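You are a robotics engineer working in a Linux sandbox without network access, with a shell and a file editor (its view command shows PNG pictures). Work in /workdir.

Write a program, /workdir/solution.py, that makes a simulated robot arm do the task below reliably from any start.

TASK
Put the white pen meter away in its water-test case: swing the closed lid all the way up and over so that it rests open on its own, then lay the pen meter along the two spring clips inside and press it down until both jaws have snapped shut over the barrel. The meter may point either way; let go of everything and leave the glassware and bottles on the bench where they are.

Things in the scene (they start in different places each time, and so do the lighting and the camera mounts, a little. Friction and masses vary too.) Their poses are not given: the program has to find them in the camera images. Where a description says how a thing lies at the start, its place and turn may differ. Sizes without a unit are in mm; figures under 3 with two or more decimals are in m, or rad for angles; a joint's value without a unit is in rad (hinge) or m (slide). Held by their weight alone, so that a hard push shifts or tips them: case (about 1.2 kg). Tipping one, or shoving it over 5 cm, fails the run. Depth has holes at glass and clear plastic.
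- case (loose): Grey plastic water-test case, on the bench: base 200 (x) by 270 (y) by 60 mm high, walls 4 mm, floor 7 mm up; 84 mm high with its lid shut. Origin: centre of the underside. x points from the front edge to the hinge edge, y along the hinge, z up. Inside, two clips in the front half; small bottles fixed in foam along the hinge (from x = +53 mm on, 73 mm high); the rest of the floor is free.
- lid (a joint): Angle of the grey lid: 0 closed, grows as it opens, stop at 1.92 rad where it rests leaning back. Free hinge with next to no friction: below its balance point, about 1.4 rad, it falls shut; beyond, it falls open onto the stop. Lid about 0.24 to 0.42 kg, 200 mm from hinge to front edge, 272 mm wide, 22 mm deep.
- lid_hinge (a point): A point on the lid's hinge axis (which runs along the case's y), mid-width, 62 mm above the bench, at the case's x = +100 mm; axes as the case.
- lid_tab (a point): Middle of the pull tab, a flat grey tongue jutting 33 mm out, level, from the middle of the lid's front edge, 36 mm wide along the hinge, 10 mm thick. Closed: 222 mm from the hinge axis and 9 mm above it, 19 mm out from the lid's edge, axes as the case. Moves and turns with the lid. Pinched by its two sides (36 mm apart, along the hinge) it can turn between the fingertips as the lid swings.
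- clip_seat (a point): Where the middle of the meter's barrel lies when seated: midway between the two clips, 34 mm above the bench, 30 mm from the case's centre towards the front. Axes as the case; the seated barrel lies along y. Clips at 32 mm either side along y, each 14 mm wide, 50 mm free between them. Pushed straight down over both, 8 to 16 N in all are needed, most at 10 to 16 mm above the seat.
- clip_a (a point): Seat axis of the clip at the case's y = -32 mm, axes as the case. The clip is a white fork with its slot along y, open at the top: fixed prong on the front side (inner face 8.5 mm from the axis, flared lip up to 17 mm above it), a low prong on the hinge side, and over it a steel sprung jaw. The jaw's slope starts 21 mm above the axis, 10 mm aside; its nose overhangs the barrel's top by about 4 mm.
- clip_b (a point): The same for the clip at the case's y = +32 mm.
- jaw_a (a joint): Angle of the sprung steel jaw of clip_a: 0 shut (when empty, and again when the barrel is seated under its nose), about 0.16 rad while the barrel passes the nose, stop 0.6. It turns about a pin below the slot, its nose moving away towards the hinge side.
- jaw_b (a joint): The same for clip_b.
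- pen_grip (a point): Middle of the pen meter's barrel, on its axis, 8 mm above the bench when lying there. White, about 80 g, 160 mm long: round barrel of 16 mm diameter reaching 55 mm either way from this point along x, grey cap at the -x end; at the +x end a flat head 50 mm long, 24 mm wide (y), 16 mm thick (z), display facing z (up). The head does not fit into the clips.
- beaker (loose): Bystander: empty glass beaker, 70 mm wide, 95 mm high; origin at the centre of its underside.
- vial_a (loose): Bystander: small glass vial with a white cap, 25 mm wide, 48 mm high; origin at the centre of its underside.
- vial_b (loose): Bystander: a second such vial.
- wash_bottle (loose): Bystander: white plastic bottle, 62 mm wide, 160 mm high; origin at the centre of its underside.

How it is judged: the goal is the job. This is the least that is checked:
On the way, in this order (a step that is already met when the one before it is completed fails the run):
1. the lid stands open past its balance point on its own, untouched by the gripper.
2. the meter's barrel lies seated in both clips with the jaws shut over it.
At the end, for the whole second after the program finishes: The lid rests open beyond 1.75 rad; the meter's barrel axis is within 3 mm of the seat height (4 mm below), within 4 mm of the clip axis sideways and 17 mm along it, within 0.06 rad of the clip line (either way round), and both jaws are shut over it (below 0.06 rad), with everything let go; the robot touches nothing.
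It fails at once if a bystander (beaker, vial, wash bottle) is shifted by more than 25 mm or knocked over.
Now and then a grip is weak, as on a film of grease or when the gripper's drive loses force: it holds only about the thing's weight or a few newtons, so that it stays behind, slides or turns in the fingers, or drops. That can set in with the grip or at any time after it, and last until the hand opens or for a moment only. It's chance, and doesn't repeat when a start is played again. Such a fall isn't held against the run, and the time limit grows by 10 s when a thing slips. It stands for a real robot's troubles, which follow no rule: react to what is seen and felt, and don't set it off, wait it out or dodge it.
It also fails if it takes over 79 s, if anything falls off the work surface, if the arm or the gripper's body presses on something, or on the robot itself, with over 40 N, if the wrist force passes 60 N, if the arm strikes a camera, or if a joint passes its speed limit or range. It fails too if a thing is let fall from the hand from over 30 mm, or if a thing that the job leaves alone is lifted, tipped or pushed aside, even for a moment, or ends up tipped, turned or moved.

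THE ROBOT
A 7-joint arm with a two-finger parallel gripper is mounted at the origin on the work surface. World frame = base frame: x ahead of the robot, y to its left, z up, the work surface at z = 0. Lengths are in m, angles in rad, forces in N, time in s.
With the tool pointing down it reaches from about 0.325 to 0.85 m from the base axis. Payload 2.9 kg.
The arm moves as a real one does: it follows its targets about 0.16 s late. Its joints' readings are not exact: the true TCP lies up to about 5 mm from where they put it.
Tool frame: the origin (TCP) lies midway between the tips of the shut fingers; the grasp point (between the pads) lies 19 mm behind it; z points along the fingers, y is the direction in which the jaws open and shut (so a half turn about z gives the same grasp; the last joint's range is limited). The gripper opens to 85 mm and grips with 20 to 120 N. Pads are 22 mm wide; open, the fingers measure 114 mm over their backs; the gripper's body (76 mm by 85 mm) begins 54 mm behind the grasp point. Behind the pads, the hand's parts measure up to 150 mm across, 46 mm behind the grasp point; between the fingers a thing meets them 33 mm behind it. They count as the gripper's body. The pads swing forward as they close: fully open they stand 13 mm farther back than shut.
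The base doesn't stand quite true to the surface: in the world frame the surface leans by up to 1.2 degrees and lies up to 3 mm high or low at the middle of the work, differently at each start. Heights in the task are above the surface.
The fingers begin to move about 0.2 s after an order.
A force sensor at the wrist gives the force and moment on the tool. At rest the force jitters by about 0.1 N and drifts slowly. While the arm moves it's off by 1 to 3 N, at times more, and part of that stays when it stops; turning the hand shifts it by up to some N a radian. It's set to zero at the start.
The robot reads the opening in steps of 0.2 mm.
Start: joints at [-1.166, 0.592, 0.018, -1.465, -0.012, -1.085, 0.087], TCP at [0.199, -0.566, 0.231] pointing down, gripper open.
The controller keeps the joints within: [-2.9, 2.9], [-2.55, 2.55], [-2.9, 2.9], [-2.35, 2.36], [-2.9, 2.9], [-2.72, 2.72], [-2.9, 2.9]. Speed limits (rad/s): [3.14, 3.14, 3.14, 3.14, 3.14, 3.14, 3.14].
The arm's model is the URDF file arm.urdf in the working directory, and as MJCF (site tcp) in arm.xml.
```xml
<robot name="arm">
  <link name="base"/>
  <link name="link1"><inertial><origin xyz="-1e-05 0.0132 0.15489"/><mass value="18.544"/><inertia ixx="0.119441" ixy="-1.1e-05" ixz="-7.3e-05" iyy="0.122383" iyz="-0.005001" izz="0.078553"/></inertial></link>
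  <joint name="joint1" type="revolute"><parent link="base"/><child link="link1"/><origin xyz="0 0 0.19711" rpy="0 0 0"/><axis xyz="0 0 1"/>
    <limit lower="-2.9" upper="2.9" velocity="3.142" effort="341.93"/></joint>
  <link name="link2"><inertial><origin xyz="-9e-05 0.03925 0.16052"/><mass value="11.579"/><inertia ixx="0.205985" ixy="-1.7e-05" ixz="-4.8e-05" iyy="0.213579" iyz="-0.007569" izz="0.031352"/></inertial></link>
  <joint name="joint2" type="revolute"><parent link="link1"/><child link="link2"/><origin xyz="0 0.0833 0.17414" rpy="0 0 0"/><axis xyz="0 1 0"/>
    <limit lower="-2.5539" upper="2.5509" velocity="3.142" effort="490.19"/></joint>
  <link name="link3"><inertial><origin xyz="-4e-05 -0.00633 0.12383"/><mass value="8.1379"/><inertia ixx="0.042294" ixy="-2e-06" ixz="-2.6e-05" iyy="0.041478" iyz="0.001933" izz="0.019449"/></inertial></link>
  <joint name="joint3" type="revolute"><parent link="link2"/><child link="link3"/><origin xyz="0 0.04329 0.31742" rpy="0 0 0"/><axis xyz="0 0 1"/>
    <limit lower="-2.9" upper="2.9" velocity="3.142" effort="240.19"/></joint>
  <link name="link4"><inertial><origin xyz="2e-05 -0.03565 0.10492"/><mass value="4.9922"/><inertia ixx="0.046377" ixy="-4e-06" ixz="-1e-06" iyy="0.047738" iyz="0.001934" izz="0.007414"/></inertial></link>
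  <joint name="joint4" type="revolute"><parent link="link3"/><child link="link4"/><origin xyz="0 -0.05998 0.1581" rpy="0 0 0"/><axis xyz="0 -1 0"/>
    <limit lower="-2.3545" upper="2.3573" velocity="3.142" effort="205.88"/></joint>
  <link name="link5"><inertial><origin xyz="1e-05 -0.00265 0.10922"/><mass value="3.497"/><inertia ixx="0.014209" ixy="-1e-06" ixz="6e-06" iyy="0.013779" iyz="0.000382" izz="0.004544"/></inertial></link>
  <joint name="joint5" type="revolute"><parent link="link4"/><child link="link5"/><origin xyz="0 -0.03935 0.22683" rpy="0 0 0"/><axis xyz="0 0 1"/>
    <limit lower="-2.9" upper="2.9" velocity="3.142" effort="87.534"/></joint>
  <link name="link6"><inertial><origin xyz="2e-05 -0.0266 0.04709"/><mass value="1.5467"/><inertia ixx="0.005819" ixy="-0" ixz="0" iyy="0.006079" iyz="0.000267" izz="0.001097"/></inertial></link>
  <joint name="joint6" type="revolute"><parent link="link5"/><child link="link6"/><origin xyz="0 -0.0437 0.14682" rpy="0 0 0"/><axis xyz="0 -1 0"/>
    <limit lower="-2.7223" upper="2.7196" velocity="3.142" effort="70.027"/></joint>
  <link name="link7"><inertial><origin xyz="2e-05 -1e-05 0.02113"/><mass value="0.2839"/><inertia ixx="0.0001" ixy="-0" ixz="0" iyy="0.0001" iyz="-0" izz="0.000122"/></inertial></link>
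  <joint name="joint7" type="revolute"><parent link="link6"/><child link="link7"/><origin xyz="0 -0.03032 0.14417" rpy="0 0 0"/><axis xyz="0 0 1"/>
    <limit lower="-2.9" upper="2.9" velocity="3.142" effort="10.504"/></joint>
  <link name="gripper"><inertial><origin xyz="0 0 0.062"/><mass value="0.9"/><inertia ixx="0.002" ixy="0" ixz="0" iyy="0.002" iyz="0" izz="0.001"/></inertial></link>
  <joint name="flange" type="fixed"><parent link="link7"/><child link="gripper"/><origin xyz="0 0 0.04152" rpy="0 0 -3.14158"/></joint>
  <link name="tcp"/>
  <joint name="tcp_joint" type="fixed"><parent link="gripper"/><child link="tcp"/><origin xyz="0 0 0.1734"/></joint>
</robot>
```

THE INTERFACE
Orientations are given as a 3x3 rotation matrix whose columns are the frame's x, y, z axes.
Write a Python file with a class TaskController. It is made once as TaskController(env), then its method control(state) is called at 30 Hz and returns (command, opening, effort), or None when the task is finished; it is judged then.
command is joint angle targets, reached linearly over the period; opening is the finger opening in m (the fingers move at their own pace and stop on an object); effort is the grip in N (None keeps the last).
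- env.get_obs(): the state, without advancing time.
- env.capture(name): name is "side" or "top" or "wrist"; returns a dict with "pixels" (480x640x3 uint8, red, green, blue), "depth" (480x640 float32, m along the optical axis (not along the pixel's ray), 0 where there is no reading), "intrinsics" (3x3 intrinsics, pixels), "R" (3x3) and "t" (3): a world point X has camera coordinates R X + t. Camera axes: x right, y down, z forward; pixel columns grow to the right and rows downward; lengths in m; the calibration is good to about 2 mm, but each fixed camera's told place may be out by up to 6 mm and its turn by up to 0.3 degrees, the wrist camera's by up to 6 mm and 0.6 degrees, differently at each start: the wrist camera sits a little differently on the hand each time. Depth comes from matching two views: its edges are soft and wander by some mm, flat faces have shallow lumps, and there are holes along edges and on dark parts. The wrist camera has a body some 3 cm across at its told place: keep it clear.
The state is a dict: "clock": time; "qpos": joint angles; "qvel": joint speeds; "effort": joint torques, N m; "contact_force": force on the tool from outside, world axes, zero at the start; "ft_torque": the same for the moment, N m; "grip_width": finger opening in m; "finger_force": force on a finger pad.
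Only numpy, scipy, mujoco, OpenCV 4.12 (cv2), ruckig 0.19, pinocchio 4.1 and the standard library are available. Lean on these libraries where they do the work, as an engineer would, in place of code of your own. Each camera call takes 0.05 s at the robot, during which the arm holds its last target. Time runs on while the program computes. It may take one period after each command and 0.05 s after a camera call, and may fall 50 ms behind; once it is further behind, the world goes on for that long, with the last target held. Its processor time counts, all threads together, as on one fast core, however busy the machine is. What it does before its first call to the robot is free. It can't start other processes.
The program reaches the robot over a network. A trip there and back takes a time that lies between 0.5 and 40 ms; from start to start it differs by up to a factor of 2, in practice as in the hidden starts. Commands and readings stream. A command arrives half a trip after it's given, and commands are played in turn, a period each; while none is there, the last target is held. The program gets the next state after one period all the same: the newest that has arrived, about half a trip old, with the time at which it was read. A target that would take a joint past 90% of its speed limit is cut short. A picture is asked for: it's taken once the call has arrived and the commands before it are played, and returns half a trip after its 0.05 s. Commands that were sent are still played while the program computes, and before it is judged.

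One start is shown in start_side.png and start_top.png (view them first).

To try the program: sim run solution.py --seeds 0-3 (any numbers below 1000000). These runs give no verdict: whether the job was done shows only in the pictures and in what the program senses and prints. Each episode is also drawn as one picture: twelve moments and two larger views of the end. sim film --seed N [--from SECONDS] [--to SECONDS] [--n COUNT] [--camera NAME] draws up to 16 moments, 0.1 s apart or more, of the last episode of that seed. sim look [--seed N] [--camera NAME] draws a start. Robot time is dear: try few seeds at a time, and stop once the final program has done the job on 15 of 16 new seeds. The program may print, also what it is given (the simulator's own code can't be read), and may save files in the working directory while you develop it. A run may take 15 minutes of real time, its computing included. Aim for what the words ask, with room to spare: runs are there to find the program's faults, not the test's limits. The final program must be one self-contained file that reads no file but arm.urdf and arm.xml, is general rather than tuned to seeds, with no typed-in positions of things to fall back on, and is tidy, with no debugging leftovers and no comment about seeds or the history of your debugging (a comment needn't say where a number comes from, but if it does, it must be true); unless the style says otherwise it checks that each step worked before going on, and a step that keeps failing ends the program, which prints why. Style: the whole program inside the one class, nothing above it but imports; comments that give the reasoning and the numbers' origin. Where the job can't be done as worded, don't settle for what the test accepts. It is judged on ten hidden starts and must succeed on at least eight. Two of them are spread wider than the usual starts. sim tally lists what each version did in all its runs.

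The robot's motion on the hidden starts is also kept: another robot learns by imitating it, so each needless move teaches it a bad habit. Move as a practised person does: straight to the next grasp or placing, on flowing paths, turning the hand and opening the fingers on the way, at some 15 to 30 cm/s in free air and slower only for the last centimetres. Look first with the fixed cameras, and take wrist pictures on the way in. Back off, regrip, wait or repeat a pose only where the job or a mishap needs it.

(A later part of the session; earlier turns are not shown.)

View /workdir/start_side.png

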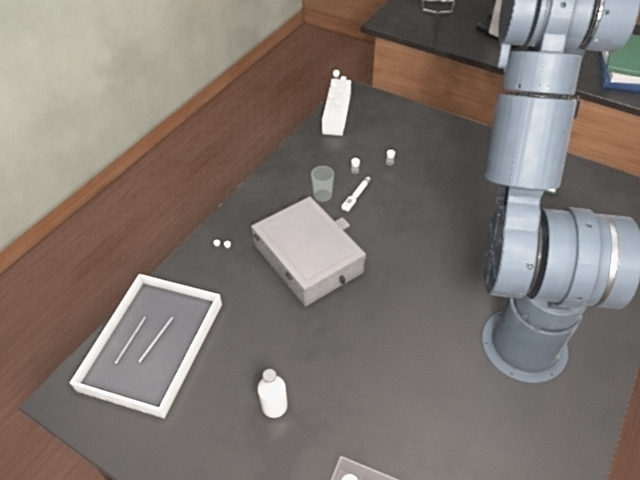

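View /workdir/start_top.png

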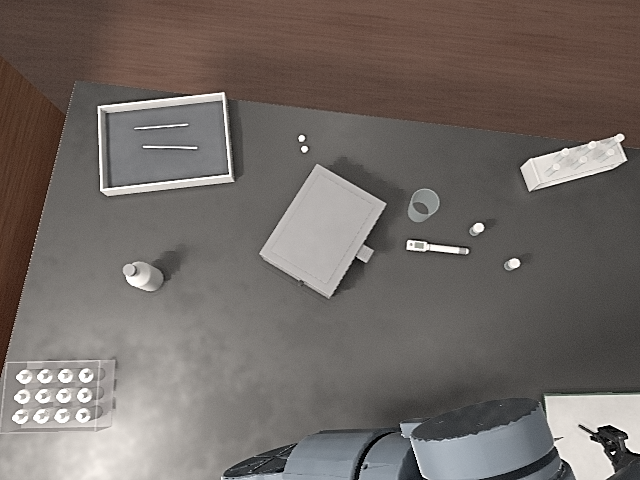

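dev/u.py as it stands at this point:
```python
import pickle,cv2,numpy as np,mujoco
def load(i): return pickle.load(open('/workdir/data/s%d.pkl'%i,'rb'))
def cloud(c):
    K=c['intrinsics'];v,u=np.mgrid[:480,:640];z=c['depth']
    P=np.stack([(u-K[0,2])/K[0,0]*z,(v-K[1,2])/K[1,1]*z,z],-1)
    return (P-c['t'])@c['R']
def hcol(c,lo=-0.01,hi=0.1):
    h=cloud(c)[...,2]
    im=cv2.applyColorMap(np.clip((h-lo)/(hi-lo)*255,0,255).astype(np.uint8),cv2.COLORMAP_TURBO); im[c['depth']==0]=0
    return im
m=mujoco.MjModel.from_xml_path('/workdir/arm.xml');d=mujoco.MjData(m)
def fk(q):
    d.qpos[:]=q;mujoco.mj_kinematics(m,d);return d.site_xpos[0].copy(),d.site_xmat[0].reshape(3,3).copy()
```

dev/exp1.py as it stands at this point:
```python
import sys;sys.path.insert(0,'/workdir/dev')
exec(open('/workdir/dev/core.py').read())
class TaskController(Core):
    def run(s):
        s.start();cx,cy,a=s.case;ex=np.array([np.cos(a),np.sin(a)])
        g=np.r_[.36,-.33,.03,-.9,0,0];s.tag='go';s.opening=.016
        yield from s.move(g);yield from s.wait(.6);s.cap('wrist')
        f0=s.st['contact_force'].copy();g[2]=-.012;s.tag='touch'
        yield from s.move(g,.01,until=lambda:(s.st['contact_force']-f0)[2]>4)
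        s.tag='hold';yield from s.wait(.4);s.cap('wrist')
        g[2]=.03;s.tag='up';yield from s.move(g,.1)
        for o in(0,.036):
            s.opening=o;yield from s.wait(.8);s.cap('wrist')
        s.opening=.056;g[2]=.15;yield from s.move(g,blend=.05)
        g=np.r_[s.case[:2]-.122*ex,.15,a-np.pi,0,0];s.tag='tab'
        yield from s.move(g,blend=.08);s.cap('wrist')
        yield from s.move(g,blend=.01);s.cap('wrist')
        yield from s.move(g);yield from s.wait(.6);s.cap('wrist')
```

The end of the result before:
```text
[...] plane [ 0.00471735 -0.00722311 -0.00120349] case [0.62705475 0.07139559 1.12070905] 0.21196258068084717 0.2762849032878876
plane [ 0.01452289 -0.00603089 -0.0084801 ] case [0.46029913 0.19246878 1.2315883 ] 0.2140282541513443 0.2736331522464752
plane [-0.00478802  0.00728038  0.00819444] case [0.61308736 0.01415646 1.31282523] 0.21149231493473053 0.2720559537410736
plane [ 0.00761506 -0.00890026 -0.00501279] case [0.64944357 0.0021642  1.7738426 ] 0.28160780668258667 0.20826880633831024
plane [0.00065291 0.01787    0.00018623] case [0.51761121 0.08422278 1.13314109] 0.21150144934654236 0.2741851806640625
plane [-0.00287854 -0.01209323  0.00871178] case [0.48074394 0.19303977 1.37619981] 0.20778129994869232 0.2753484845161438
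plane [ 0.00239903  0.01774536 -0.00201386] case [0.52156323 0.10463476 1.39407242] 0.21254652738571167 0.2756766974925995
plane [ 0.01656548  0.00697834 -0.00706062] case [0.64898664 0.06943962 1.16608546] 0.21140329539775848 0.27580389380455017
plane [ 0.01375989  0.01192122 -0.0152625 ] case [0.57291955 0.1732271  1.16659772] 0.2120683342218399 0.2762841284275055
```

```bash
cd /workdir/dev; mv ../data/x_-0.0115.pkl ../data/e4.pkl; mv ../data/x_0.0756.pkl ../data/e5.pkl; python - <<'E'
from u import *
np.set_printoptions(precision=2,suppress=True,linewidth=200)
rows=[]
for sd in(4,5):
    X=pickle.load(open('../data/e%d.pkl'%sd,'rb'));L=X['log']
    ih=[i for i,l in enumerate(L) if l['tag']=='hold'][0]
    for i,l in enumerate(L):
        if (sd==4 and i%5==0) or ih-5<i<ih+14: print('%.2f'%l['clock'],l['tag'],l['pose'][:3]*1000,(l['tcp']-l['pose'][:3])*1000,l['contact_force'],'%.1f %.1f'%(l['grip_width']*1000,l['finger_force']))
    for c in X['pics'][1:]:
        P=(cloud(c)-X['pb'])@X['Rb'];Q=P[(abs(P[...,2])<.012)&(c['depth']>0)][::7]
        p,R=fk(c['st2']['qpos']);t=X['Rb'].T@(p-X['pb'])
        A=np.c_[Q[:,:2]-t[:2],np.ones(len(Q))];k=np.ones(len(Q),bool)
        for th in(.005,.003,.002,.001,.001): w=np.linalg.lstsq(A[k],Q[k,2],rcond=None)[0];k=abs(A@w-Q[:,2])<th
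        print(c['tag'],c['st']['clock'],c['st2']['clock'],'tcp',t*1000,'plane',w*1000,'cam',R.T@(-c['R'].T@c['t']-p)*1000,c['st']['grip_width'])
    ims=[c['pixels'][:,:,::-1] for c in X['pics'][2:]]
    rows+=[np.hstack(ims[1:4]),np.hstack(ims[4:7])]
    print(c.keys())
cv2.imwrite('v.png',np.vstack(rows))
E
```

View /workdir/dev/v.png

```text
0.00 go [ 195.96 -562.89  229.15] [-0.03 -0.04  0.03] [0. 0. 0.] 85.4 0.0
0.31 go [ 201.48 -555.05  222.45] [-5.45 -7.85  6.77] [ 0.21 -0.09 -0.09] 85.4 0.0
0.47 go [ 220.7  -527.76  199.11] [-24.55 -30.14  25.71] [-1.33 -0.48  0.52] 72.1 0.0
0.64 go [ 242.73 -496.49  172.37] [-29.3  -39.08  33.46] [-0.23 -0.8   0.51] 47.7 0.0
0.81 go [ 264.75 -465.22  145.64] [-28.87 -39.49  34.78] [ 0.42 -0.38  0.95] 21.5 0.0
0.97 go [ 286.78 -433.96  118.9 ] [-27.78 -40.97  39.2 ] [ 0.24 -0.8  -0.51] 16.0 0.0
1.14 go [ 308.8  -402.69   92.16] [-26.69 -42.51  42.04] [-0.01  0.42  0.15] 16.0 0.0
1.31 go [ 330.83 -371.42   65.42] [-26.43 -42.75  41.56] [ 0.26  0.33 -0.26] 16.0 0.0
1.48 go [ 351.47 -342.11   40.35] [-24.52 -41.16  39.76] [ 0.38 -0.39 -1.61] 16.0 0.0
1.64 go [ 359.79 -330.3    30.25] [-11.26 -22.62  23.76] [ 0.62 -0.13  0.01] 16.0 0.0
1.81 go [ 360. -330.   30.] [-0.12 -4.66  7.42] [ 1.42  0.36 -0.57] 16.0 0.0
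1.98 go [ 360. -330.   30.] [ 0.75 -1.6   2.62] [ 0.65 -0.22  0.09] 16.0 0.0
2.14 go [ 360. -330.   30.] [ 0.5  -1.08  1.43] [ 0.32  0.06 -0.02] 16.0 0.0
2.31 go [ 360. -330.   30.] [ 0.23 -0.39  0.52] [ 0.39 -0.2   0.18] 16.0 0.0
2.56 touch [ 360.   -330.     28.74] [0.2  0.06 1.31] [ 0.45 -0.35  0.08] 16.0 0.0
2.73 touch [ 360.   -330.     27.07] [0.32 0.04 2.16] [ 0.41 -0.29  0.28] 16.0 0.0
2.89 touch [ 360.   -330.     25.41] [0.15 0.2  1.98] [ 0.49 -0.17  0.35] 16.0 0.0
3.06 touch [ 360.   -330.     23.74] [0.16 0.21 1.96] [ 0.48 -0.44  0.1 ] 16.0 0.0
3.23 touch [ 360.   -330.     22.07] [0.21 0.19 2.02] [ 0.69 -0.15  0.14] 16.0 0.0
3.39 touch [ 360.   -330.     20.41] [0.24 0.2  2.04] [ 0.81 -0.13 -0.03] 16.0 0.0
3.56 touch [ 360.   -330.     18.74] [0.25 0.21 2.04] [ 0.6  -0.31  0.19] 16.0 0.0
3.73 touch [ 360.   -330.     17.07] [0.26 0.22 2.04] [ 0.73 -0.39  0.42] 16.0 0.0
3.89 touch [ 360.   -330.     15.41] [0.27 0.24 2.04] [ 0.55 -0.32  0.13] 16.0 0.0
4.06 touch [ 360.   -330.     13.74] [0.29 0.25 2.04] [ 0.46 -0.13 -0.  ] 16.0 0.0
4.22 touch [ 360.   -330.     12.07] [0.3  0.26 2.04] [ 0.74 -0.35  0.21] 16.0 0.0
4.39 touch [ 360.   -330.     10.41] [0.31 0.28 2.03] [ 0.46 -0.32 -0.03] 16.0 0.0
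4.56 touch [ 360.   -330.      8.74] [0.32 0.29 2.04] [ 0.48 -0.09 -0.08] 16.0 0.0
4.72 touch [ 360.   -330.      7.07] [0.34 0.3  2.03] [ 0.59 -0.32  0.08] 16.0 0.0
4.83 touch [ 360.   -330.      6.07] [0.35 0.31 2.03] [ 0.65 -0.37  0.32] 16.0 0.0
4.86 touch [ 360.   -330.      5.74] [0.35 0.31 2.03] [ 0.58 -0.32  0.44] 16.0 0.0
4.89 touch [ 360.   -330.      5.41] [0.36 0.32 2.03] [ 0.47 -0.15  0.17] 16.0 0.0
4.92 touch [ 360.   -330.      5.07] [0.36 0.32 2.03] [ 0.54 -0.35  0.31] 16.0 0.0
4.96 hold [ 360.   -330.      5.07] [0.32 0.28 1.78] [ 0.77  2.13 14.61] 16.0 7.5
4.99 hold [ 360.   -330.      5.07] [0.33 0.27 1.79] [ 0.24  2.16 11.1 ] 16.0 5.4
5.03 hold [ 360.   -330.      5.07] [0.34 0.26 1.75] [-0.88  3.94 20.44] 16.0 10.1
5.06 hold [ 360.   -330.      5.07] [0.32 0.24 1.73] [-0.07  5.45 26.36] 16.0 13.2
5.09 hold [ 360.   -330.      5.07] [0.32 0.24 1.71] [-0.53  6.71 31.08] 16.0 15.6
5.12 hold [ 360.   -330.      5.07] [0.32 0.24 1.7 ] [-0.64  6.97 32.92] 16.0 16.5
5.16 hold [ 360.   -330.      5.07] [0.32 0.23 1.71] [-0.58  7.22 33.3 ] 16.0 16.6
5.19 hold [ 360.   -330.      5.07] [0.32 0.23 1.7 ] [-0.67  7.49 33.68] 16.0 16.8
5.22 hold [ 360.   -330.      5.07] [0.32 0.24 1.7 ] [-0.71  7.47 33.64] 16.0 16.8
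5.26 hold [ 360.   -330.      5.07] [0.32 0.23 1.7 ] [-0.99  7.41 34.08] 16.0 17.0
5.29 hold [ 360.   -330.      5.07] [0.32 0.23 1.7 ] [-0.85  7.66 34.19] 16.0 17.0
5.33 hold [ 360.   -330.      5.07] [0.33 0.23 1.7 ] [-0.95  7.76 34.03] 16.0 17.0
5.36 up [ 360.   -330.      5.11] [0.33 0.23 1.67] [-1.    7.92 34.21] 16.0 17.0
5.47 up [ 360.   -330.      5.37] [0.31 0.23 1.41] [-0.69  7.58 33.89] 16.0 17.0
5.64 up [ 360.   -330.     15.41] [ 0.32  0.23 -8.63] [-0.86  7.79 34.2 ] 16.0 17.0
5.81 up [ 360.   -330.     28.66] [  0.39   0.29 -21.63] [ 0.26  0.39 -0.54] 16.0 0.0
5.97 up [ 360. -330.   30.] [ -1.5    0.69 -10.44] [ 0.73 -0.41 -0.33] 16.0 0.0
6.14 up [ 360. -330.   30.] [-0.79 -0.52 -1.17] [ 0.31 -0.33 -0.25] 16.0 0.0
6.31 up [ 360. -330.   30.] [-1.61  0.43 -0.99] [ 0.43 -0.55 -0.36] 1.6 0.0
6.47 up [ 360. -330.   30.] [-1.9   0.8  -0.98] [ 0.18 -0.58 -0.2 ] 0.0 0.0
6.64 up [ 360. -330.   30.] [-2.01  0.97 -0.98] [ 0.49 -0.36  0.04] 0.0 0.0
6.89 up [ 360. -330.   30.] [-1.56  0.7  -0.35] [0.18 0.04 0.14] 0.0 0.0
7.06 up [ 360. -330.   30.] [-0.07 -0.42  0.48] [ 0.54 -0.33  0.15] 0.0 0.0
7.22 up [ 360. -330.   30.] [-0.11 -0.39  0.47] [ 0.34 -0.38  0.05] 19.5 0.0
7.39 up [ 360. -330.   30.] [-0.09 -0.39  0.47] [ 0.54 -0.48 -0.15] 36.0 0.0
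7.56 up [ 360. -330.   30.] [-0.11 -0.39  0.47] [ 0.48 -0.23 -0.05] 36.0 0.0
7.81 up [ 360. -330.   31.] [-0.1  -0.39 -0.54] [ 0.44 -0.37 -0.12] 36.0 0.0
7.97 up [ 360.   -330.     47.37] [ -0.26  -0.25 -16.72] [ 0.65 -0.23 -0.78] 36.6 0.0
8.14 up [ 360.   -330.     86.13] [ -1.71   0.9  -45.01] [ 0.61 -0.85 -0.88] 56.0 0.0
8.31 tab [ 361.   -329.    127.27] [ -2.26  -0.99 -52.46] [ 1.19  0.11 -0.39] 56.0 0.0
8.47 tab [ 371.42 -312.62  147.86] [-11.16 -18.5  -29.67] [-0.49 -0.47  0.74] 56.0 0.0
8.64 tab [ 383.59 -274.02  150.  ] [-14.73 -46.5   -3.74] [ 0.32 -1.66  0.25] 56.0 0.0
8.81 tab [ 395.76 -229.75  150.  ] [-10.37 -60.66   5.24] [ 0.63 -0.55  0.47] 56.0 0.0
8.97 tab [ 407.93 -185.49  150.  ] [-14.61 -58.99   5.03] [ 0.97  0.14 -0.23] 56.0 0.0
9.14 tab [ 420.11 -141.22  150.  ] [-13.67 -59.18   5.32] [ 0.57 -0.96  1.08] 56.0 0.0
9.31 tab [432.28 -96.95 150.  ] [-13.43 -59.03   5.36] [0.11 0.58 0.32] 56.0 0.0
9.47 tab [444.45 -52.69 150.  ] [-13.26 -58.86   5.38] [1.04 0.82 0.62] 56.0 0.0
9.64 tab [456.62  -8.42 150.  ] [-16.47 -58.5    5.48] [-0.22  0.74  0.42] 56.0 0.0
9.89 tab [468.73  35.28 150.  ] [ -6.56 -37.42   8.56] [-0.38  2.9   0.67] 56.0 0.0
10.06 tab [480.78  70.7  150.  ] [-12.43 -46.7    8.24] [-0.98  0.72 -0.36] 56.0 0.0
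10.31 tab [489.77  83.32 150.  ] [ -4.25 -10.79   8.21] [ 0.72  2.42 -0.2 ] 56.0 0.0
10.47 tab [490.15  83.71 150.  ] [ 0.18 -2.7   7.8 ] [-0.36  1.58  0.07] 56.0 0.0
10.64 tab [490.15  83.71 150.  ] [ 0.87 -0.92  3.62] [-0.19  1.1  -0.06] 56.0 0.0
10.81 tab [490.15  83.71 150.  ] [-0.04 -0.87  0.95] [-0.23  0.93 -0.24] 56.0 0.0
10.97 tab [490.15  83.71 150.  ] [-0.04 -0.61  0.44] [-0.17  1.18 -0.05] 56.0 0.0
 0.0 0.1417 tcp [ 196.05 -562.89  229.21] plane [-3.99  7.14  3.87] cam [  74.88    0.91 -142.95] 0.085405
go 2.3417 2.425 tcp [ 360.19 -330.09   30.19] plane [-7.    5.56  2.99] cam [  74.96    0.9  -143.13] 0.015965
hold 5.3583 5.4417 tcp [ 360.32 -329.77    6.78] plane [-7.12  5.62  2.88] cam [  74.9     0.8  -142.98] 0.015965
up 6.775 6.8583 tcp [ 358.05 -329.01   29.28] plane [-6.95  5.35  2.98] cam [  74.84    0.8  -142.68] 0.0
up 7.6583 7.7417 tcp [ 359.9  -330.39   30.46] plane [-7.08  5.3   2.98] cam [  74.89    0.8  -142.99] 0.03596
tab 9.7417 9.825 tcp [458.13 -18.09 158.63] plane [-5.24 -0.64  2.85] cam [  91.01    1.12 -142.72] 0.055955
tab 10.1583 10.2417 tcp [481.56  63.37 158.61] plane [-4.13 -2.34  2.46] cam [  86.92   -1.6  -143.23] 0.055955
tab 11.0417 11.125 tcp [490.06  83.21 150.24] plane [-3.55 -2.46  2.34] cam [  74.93    0.78 -143.05] 0.055955
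dict_keys(['pixels', 'depth', 'intrinsics', 'R', 't', 'name', 'tag', 'st', 'st2'])
6.35 touch [ 360.   -330.     -8.59] [-0.54 -0.36  2.16] [-0.06 -0.52  0.14] 16.0 0.0
6.38 touch [ 360.   -330.     -8.93] [-0.52 -0.36  2.16] [-0.15 -0.39  0.15] 16.0 0.0
6.42 touch [ 360.   -330.     -9.26] [-0.54 -0.36  2.16] [-0.2  -0.17  0.16] 16.0 0.0
6.45 touch [ 360.   -330.     -9.59] [-0.58 -0.37  2.16] [-0.24 -0.48  0.03] 16.0 0.0
6.48 hold [ 360.   -330.     -9.59] [-0.59 -0.4   2.  ] [-0.4   3.1  14.21] 16.0 7.0
6.52 hold [ 360.   -330.     -9.59] [-0.61 -0.39  1.97] [ 0.75  2.77 18.67] 16.0 9.4
6.55 hold [ 360.   -330.     -9.59] [-0.59 -0.4   1.94] [-1.23  3.92 25.82] 16.0 12.8
6.58 hold [ 360.   -330.     -9.59] [-0.61 -0.4   1.94] [-0.9   4.99 26.33] 16.0 12.9
6.62 hold [ 360.   -330.     -9.59] [-0.6  -0.41  1.92] [-1.45  5.86 31.49] 16.0 15.6
6.65 hold [ 360.   -330.     -9.59] [-0.6  -0.4   1.92] [-1.17  6.15 33.3 ] 16.0 16.5
6.68 hold [ 360.   -330.     -9.59] [-0.6  -0.42  1.91] [-1.27  6.89 35.49] 16.0 17.6
6.72 hold [ 360.   -330.     -9.59] [-0.6  -0.41  1.91] [-1.41  6.61 35.29] 16.0 17.5
6.75 hold [ 360.   -330.     -9.59] [-0.59 -0.41  1.91] [-1.46  6.59 35.38] 16.0 17.6
6.78 hold [ 360.   -330.     -9.59] [-0.6  -0.41  1.91] [-1.48  7.02 35.51] 16.0 17.6
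6.82 hold [ 360.   -330.     -9.59] [-0.6  -0.42  1.91] [-1.52  7.15 35.71] 16.0 17.6
6.85 hold [ 360.   -330.     -9.59] [-0.6  -0.41  1.91] [-1.37  7.05 35.58] 16.0 17.6
6.88 up [ 360.   -330.     -9.55] [-0.6  -0.41  1.87] [-1.63  6.96 35.65] 16.0 17.6
7.00 up [ 360.  -330.    -9.3] [-0.6  -0.41  1.62] [-1.52  7.11 35.64] 16.0 17.7
 0.0 0.1417 tcp [ 199.4  -560.41  230.99] plane [ 23.67 -39.67  -2.87] cam [  74.92    1.05 -143.17] 0.085405
go 2.4 2.4833 tcp [ 360.45 -330.36   30.56] plane [ -3.6    1.55 -11.05] cam [  74.96    0.87 -142.99] 0.015965
hold 6.8833 6.9667 tcp [ 359.41 -330.41   -7.68] plane [ -3.98   1.74 -10.91] cam [  74.89    0.8  -142.98] 0.015965
up 8.4333 8.5167 tcp [ 358.79 -329.25   29.97] plane [ -3.6    1.47 -11.05] cam [  74.92    0.78 -143.  ] 0.0
up 9.3167 9.4 tcp [ 360.18 -329.99   30.31] plane [ -3.4    1.54 -11.06] cam [  74.91    1.01 -143.05] 0.03596
tab 10.9333 11.0167 tcp [ 477.07 -168.17  156.88] plane [ -3.18   0.1  -11.39] cam [  87.41    6.98 -142.8 ] 0.055955
tab 11.3167 11.4 tcp [ 521.38 -103.65  156.74] plane [ -2.84  -0.52 -11.46] cam [  87.06    4.46 -143.21] 0.055955
tab 12.2 12.275 tcp [538.52 -79.19 150.05] plane [ -2.42   0.01 -11.42] cam [  74.96    0.8  -143.03] 0.055955
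dict_keys(['pixels', 'depth', 'intrinsics', 'R', 't', 'name', 'tag', 'st', 'st2'])
```

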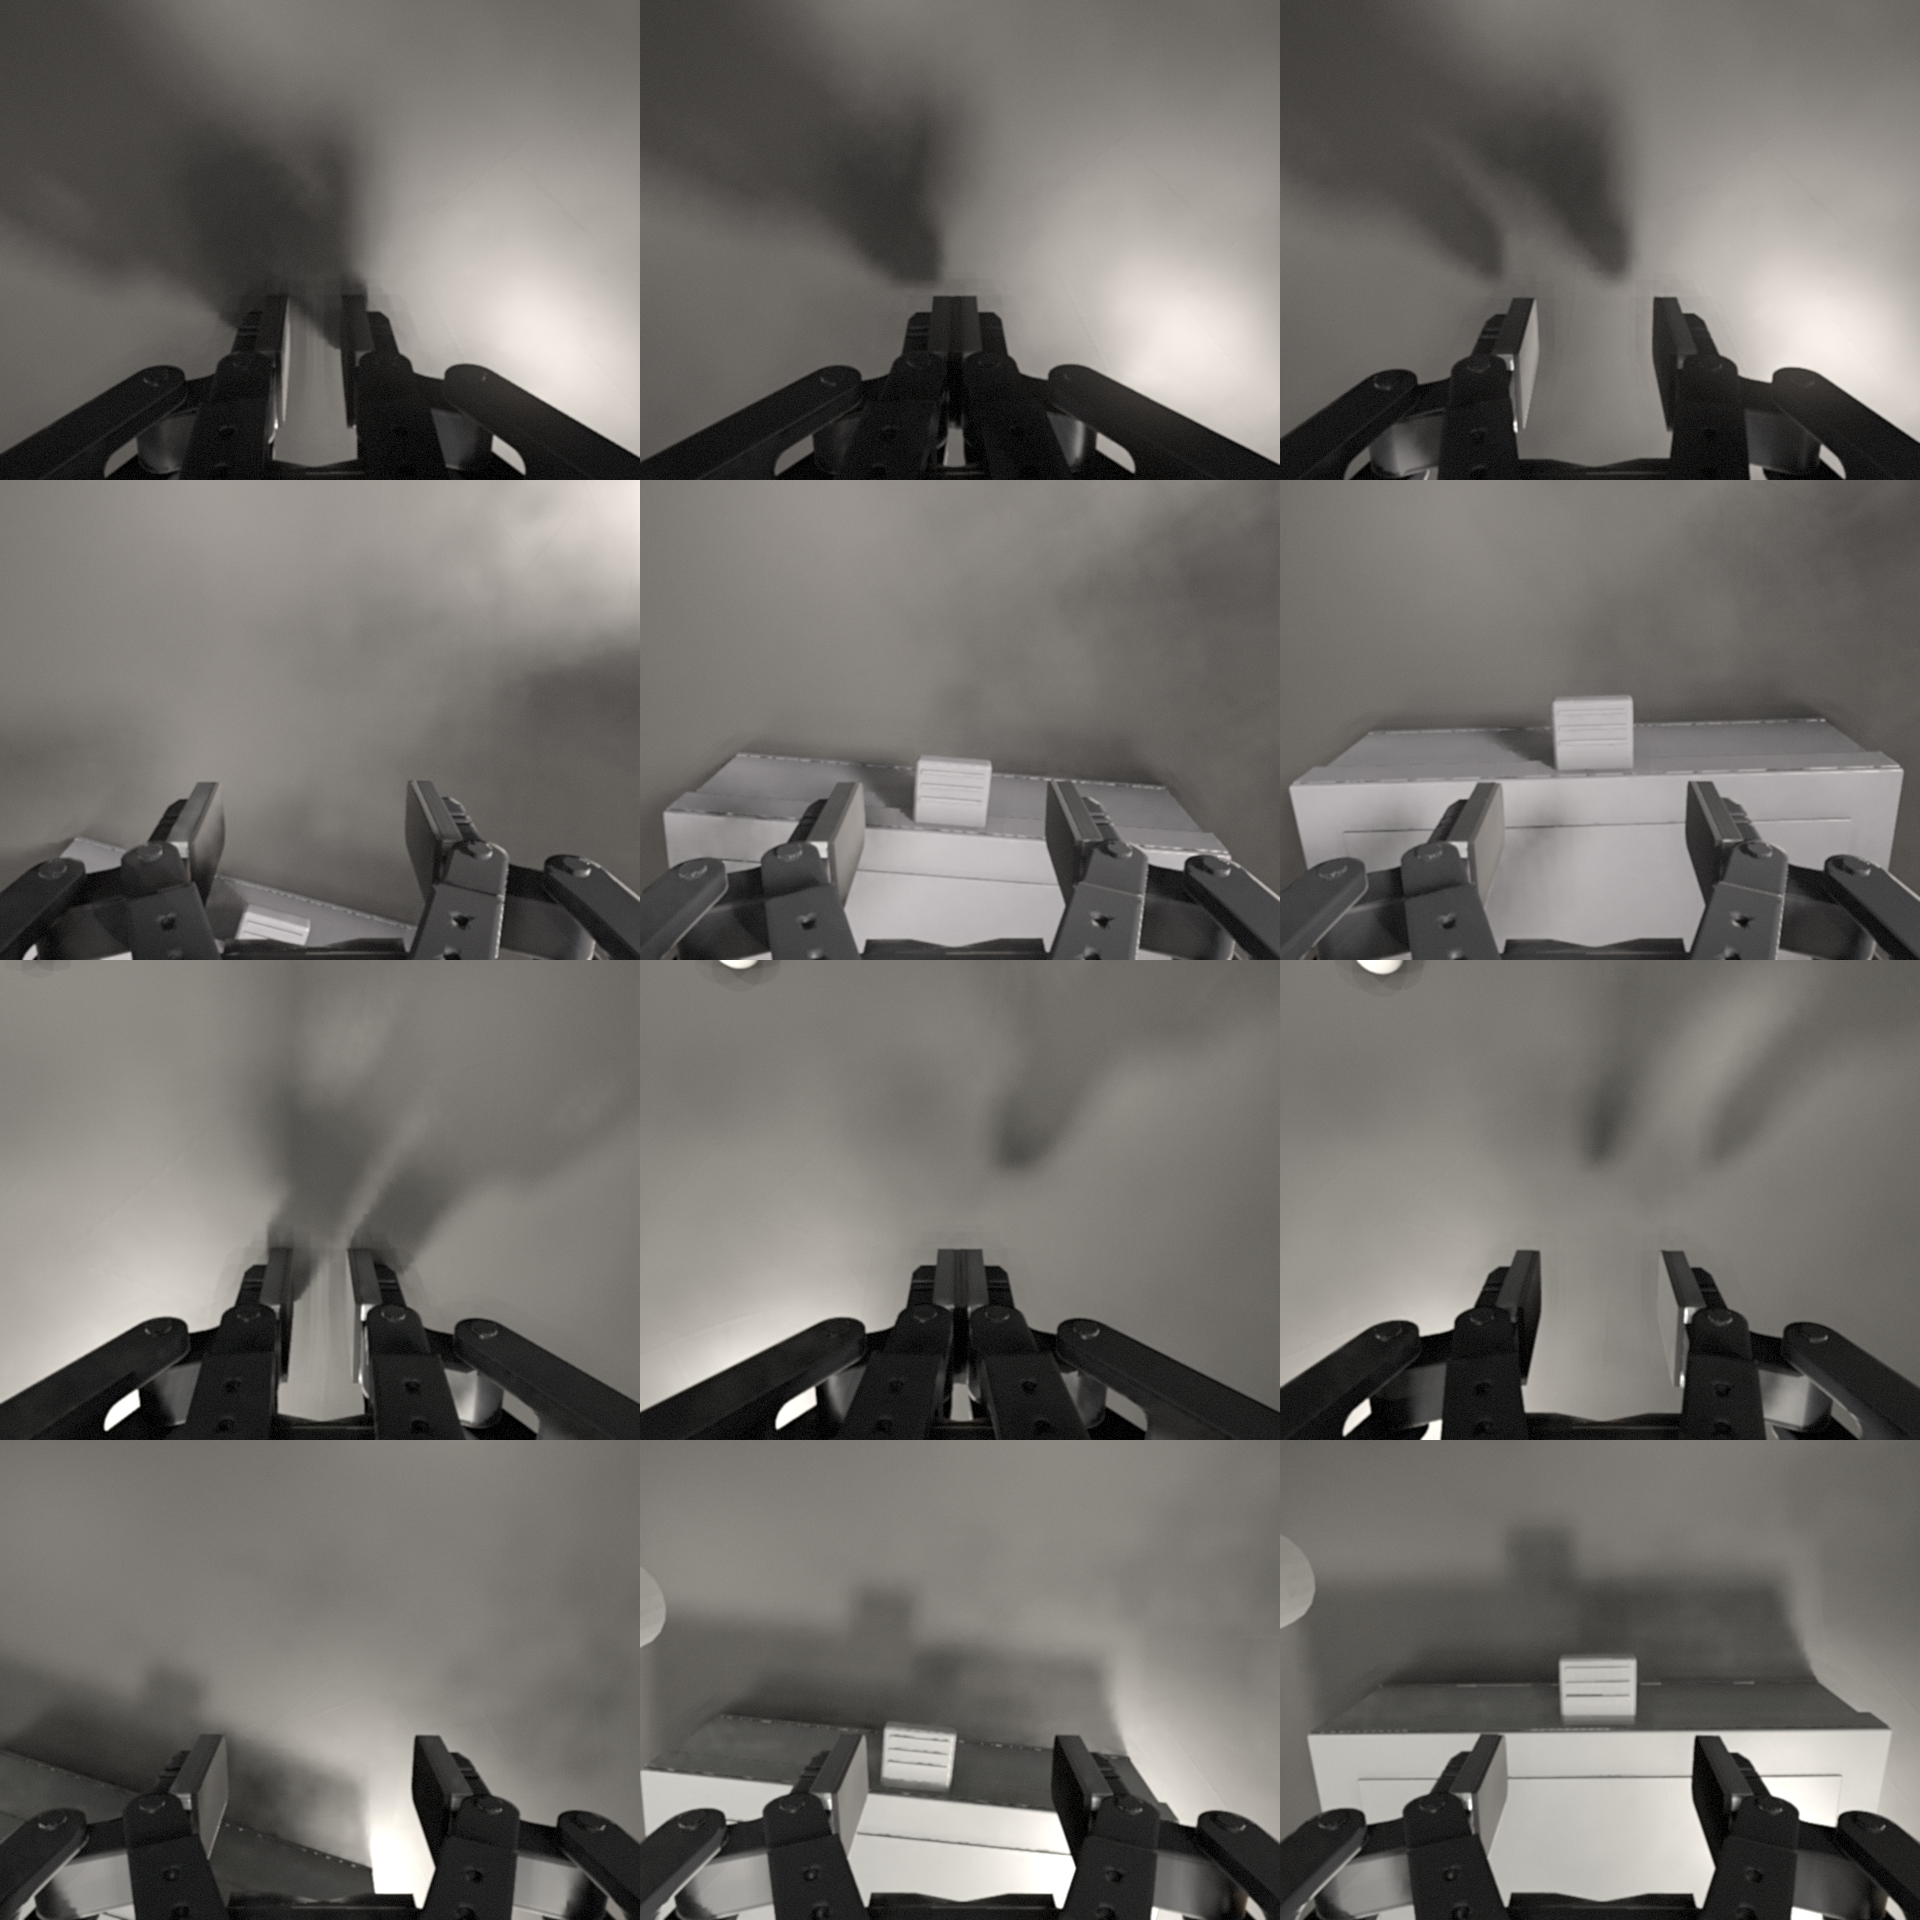

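```bash
cd /workdir/dev; cat >> u.py <<'E'
def plot(t,ys,w=1500,h=220,title=''):
    im=np.full((h,w,3),255,np.uint8);lo=min(np.min(y) for y in ys);hi=max(np.max(y) for y in ys)+1e-9
    fx=lambda t_:(t_-t[0])/(t[-1]-t[0])*(w-1);fy=lambda y:(h-6)-(y-lo)/(hi-lo)*(h-12)
    for s in range(int(t[0])+1,int(t[-1])+1): cv2.line(im,(int(fx(s)),0),(int(fx(s)),h),(225,225,225));cv2.putText(im,str(s),(int(fx(s)),h-3),0,.35,(0,0,0))
    cv2.line(im,(0,int(fy(0))),(w,int(fy(0))),(150,150,150))
    for y,c in zip(ys,[(0,0,255),(0,160,0),(255,0,0),(0,0,0),(200,0,200)]): cv2.polylines(im,[np.c_[fx(t),fy(y)].astype(np.int32)],False,c,1,16)
    cv2.putText(im,'%s [%.2f, %.2f]'%(title,lo,hi),(5,15),0,.5,(0,0,0));im[-1]=0;return im
E
python - <<'E'
from u import *
cols=[]
for sd in(4,5):
    L=pickle.load(open('../data/e%d.pkl'%sd,'rb'))['log']
    t=np.array([l['clock'] for l in L]);q=np.array([l['qpos'] for l in L]);c=np.array([l['cmd'] for l in L])
    tc=np.r_[t[1:],t[-1]+1/30]
    rows=[]
    for j in (0,1,3,4,5,6):
        best=[]
        tt=np.arange(0,t[-1],.002);cc=np.interp(tt,np.c_[tc-1/30+1e-3,tc].ravel(),np.c_[np.r_[c[0,j],c[:-1,j]],c[:,j]].ravel())
        from scipy.signal import lfilter
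        for T in np.arange(.005,.2,.01):
            a=np.exp(-.002/T);y=lfilter([1-a],[1,-a],cc-cc[0])+cc[0]
            for D in np.arange(0,.25,.004):
                e=q[:,j]-np.interp(t-D,tt,y);best.append((e.std(),T,D))
        s,T,D=min(best);a=np.exp(-.002/T);y=lfilter([1-a],[1,-a],cc-cc[0])+cc[0];e=q[:,j]-np.interp(t-D,tt,y)
        print(sd,j+1,'%.4f T %.3f D %.3f sum %.3f'%(s,T,D,T+D))
        rows.append(plot(t,[e*1000,np.gradient(q[:,j],t)*10],900,200,'j%d'%(j+1)))
    cols.append(np.vstack(rows))
cv2.imwrite('v.png',np.hstack(cols))
E
```

View /workdir/dev/v.png

```text
4 1 0.0008 T 0.065 D 0.120 sum 0.185
4 2 0.0055 T 0.035 D 0.168 sum 0.203
4 4 0.0029 T 0.085 D 0.104 sum 0.189
4 5 0.0014 T 0.135 D 0.136 sum 0.271
4 6 0.0044 T 0.085 D 0.104 sum 0.189
4 7 0.0009 T 0.095 D 0.088 sum 0.183
5 1 0.0015 T 0.075 D 0.120 sum 0.195
5 2 0.0039 T 0.025 D 0.172 sum 0.197
5 4 0.0016 T 0.085 D 0.116 sum 0.201
5 5 0.0013 T 0.195 D 0.248 sum 0.443
5 6 0.0022 T 0.075 D 0.112 sum 0.187
5 7 0.0008 T 0.095 D 0.088 sum 0.183
```

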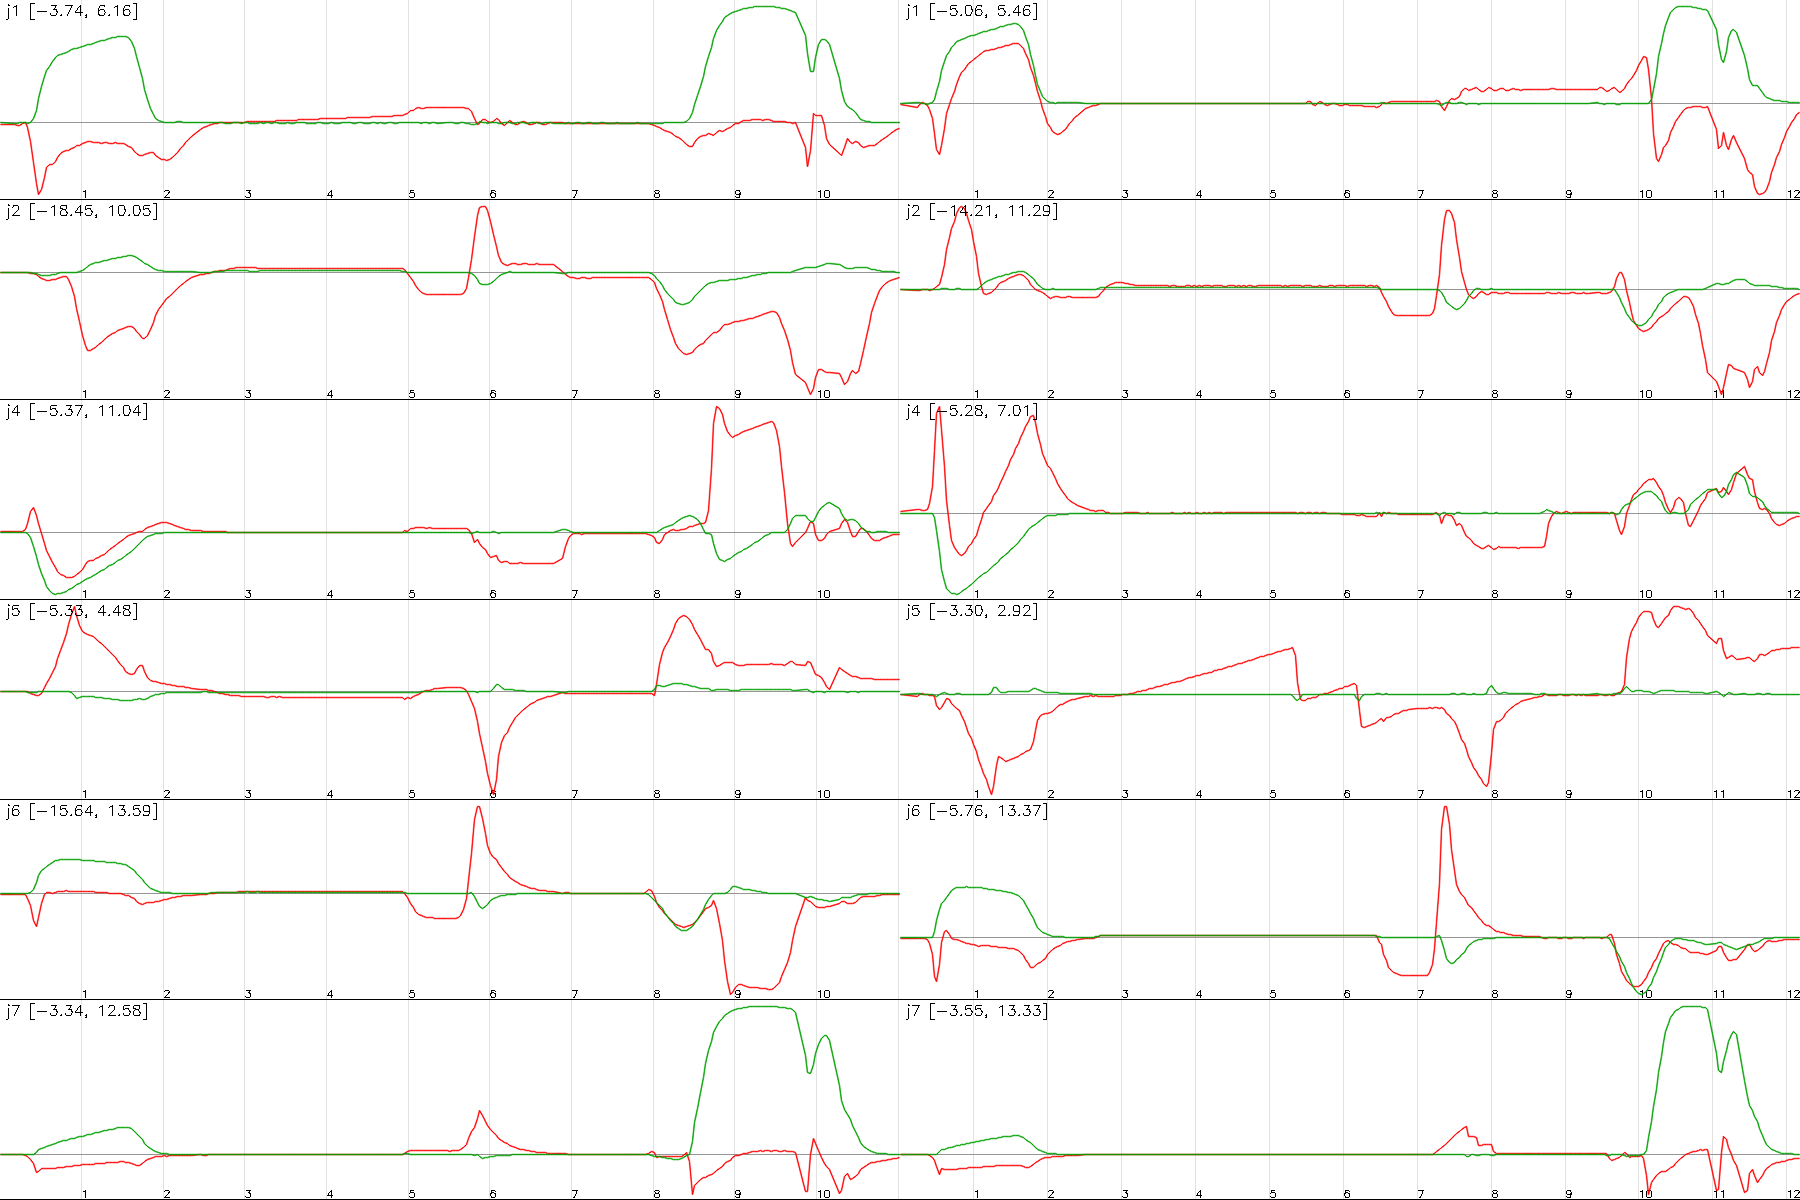

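```bash
cd /workdir/dev; cat > exp2.py <<'E'
exec(open('/workdir/dev/core.py').read())
class TaskController(Core):
    def run(s):
        s.start();yield from s.wait(.6)
        d=np.array([1,-1,0,1,1,-1,1.])
        for v,T in((.02,1.5),(.05,1.2),(.1,1.),(.2,1.)):
            for sg in(1,-1):
                for k in range(int(T*30)):
                    s.q=s.q+sg*v*d/30;yield
        yield from s.wait(1.)
        q0=s.q.copy()
        for k in range(120):
            s.q=q0+d*.1*(1-np.cos(k/120*2*np.pi));yield
        yield from s.wait(1.)
E
cd ..; sim run dev/exp2.py --seeds 6; mv data/x_*.pkl data/id6.pkl; cd dev;python - <<'E'
from u import *
from scipy.signal import lfilter
L=pickle.load(open('../data/id6.pkl','rb'))['log']
t=np.array([l['clock'] for l in L]);q=np.array([l['qpos'] for l in L]);c=np.array([l['cmd'] for l in L]);ef=np.array([l['effort'] for l in L])
tc=np.r_[t[1:],t[-1]+1/30];G=[]
for x in q:
    d.qpos[:]=x;mujoco.mj_forward(m,d);G.append(d.qfrc_bias.copy())
rows=[]
for j in (0,1,3,4,5,6):
    tt=np.arange(0,t[-1],.002);cc=np.interp(tt,tc,c[:,j]);T,D=.085,.095
    a=np.exp(-.002/T);y=lfilter([1-a],[1,-a],cc-cc[0])+cc[0];e=q[:,j]-np.interp(t-D,tt,y)
    rows.append(np.hstack([plot(t,[e*1000,np.gradient(q[:,j],t)*30,np.gradient(c[:,j],t)*30],1300,230,'j%d'%(j+1)),plot(t,[(ef-G)[:,j]],600,230)]))
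cv2.imwrite('v.png',np.vstack(rows))
E
```

View /workdir/dev/v.png

```text
seed 6: ran (17.52 s, 0.05 s of it while the program computed)
  peaks (forces smoothed over 0.04 s; joint_speed as a share of its limit): {'wrist_N': 4.31, 'joint_speed': 0.1}
  printed:
    plane [-0.0137417   0.00183226  0.01277971] case [0.55796343 0.08370826 1.34467384] 0.2096082717180252 0.2773289680480957
    x_0.0081
seed 6 drawn, picture: /workdir/pics/film_23_6.png
1 run
```

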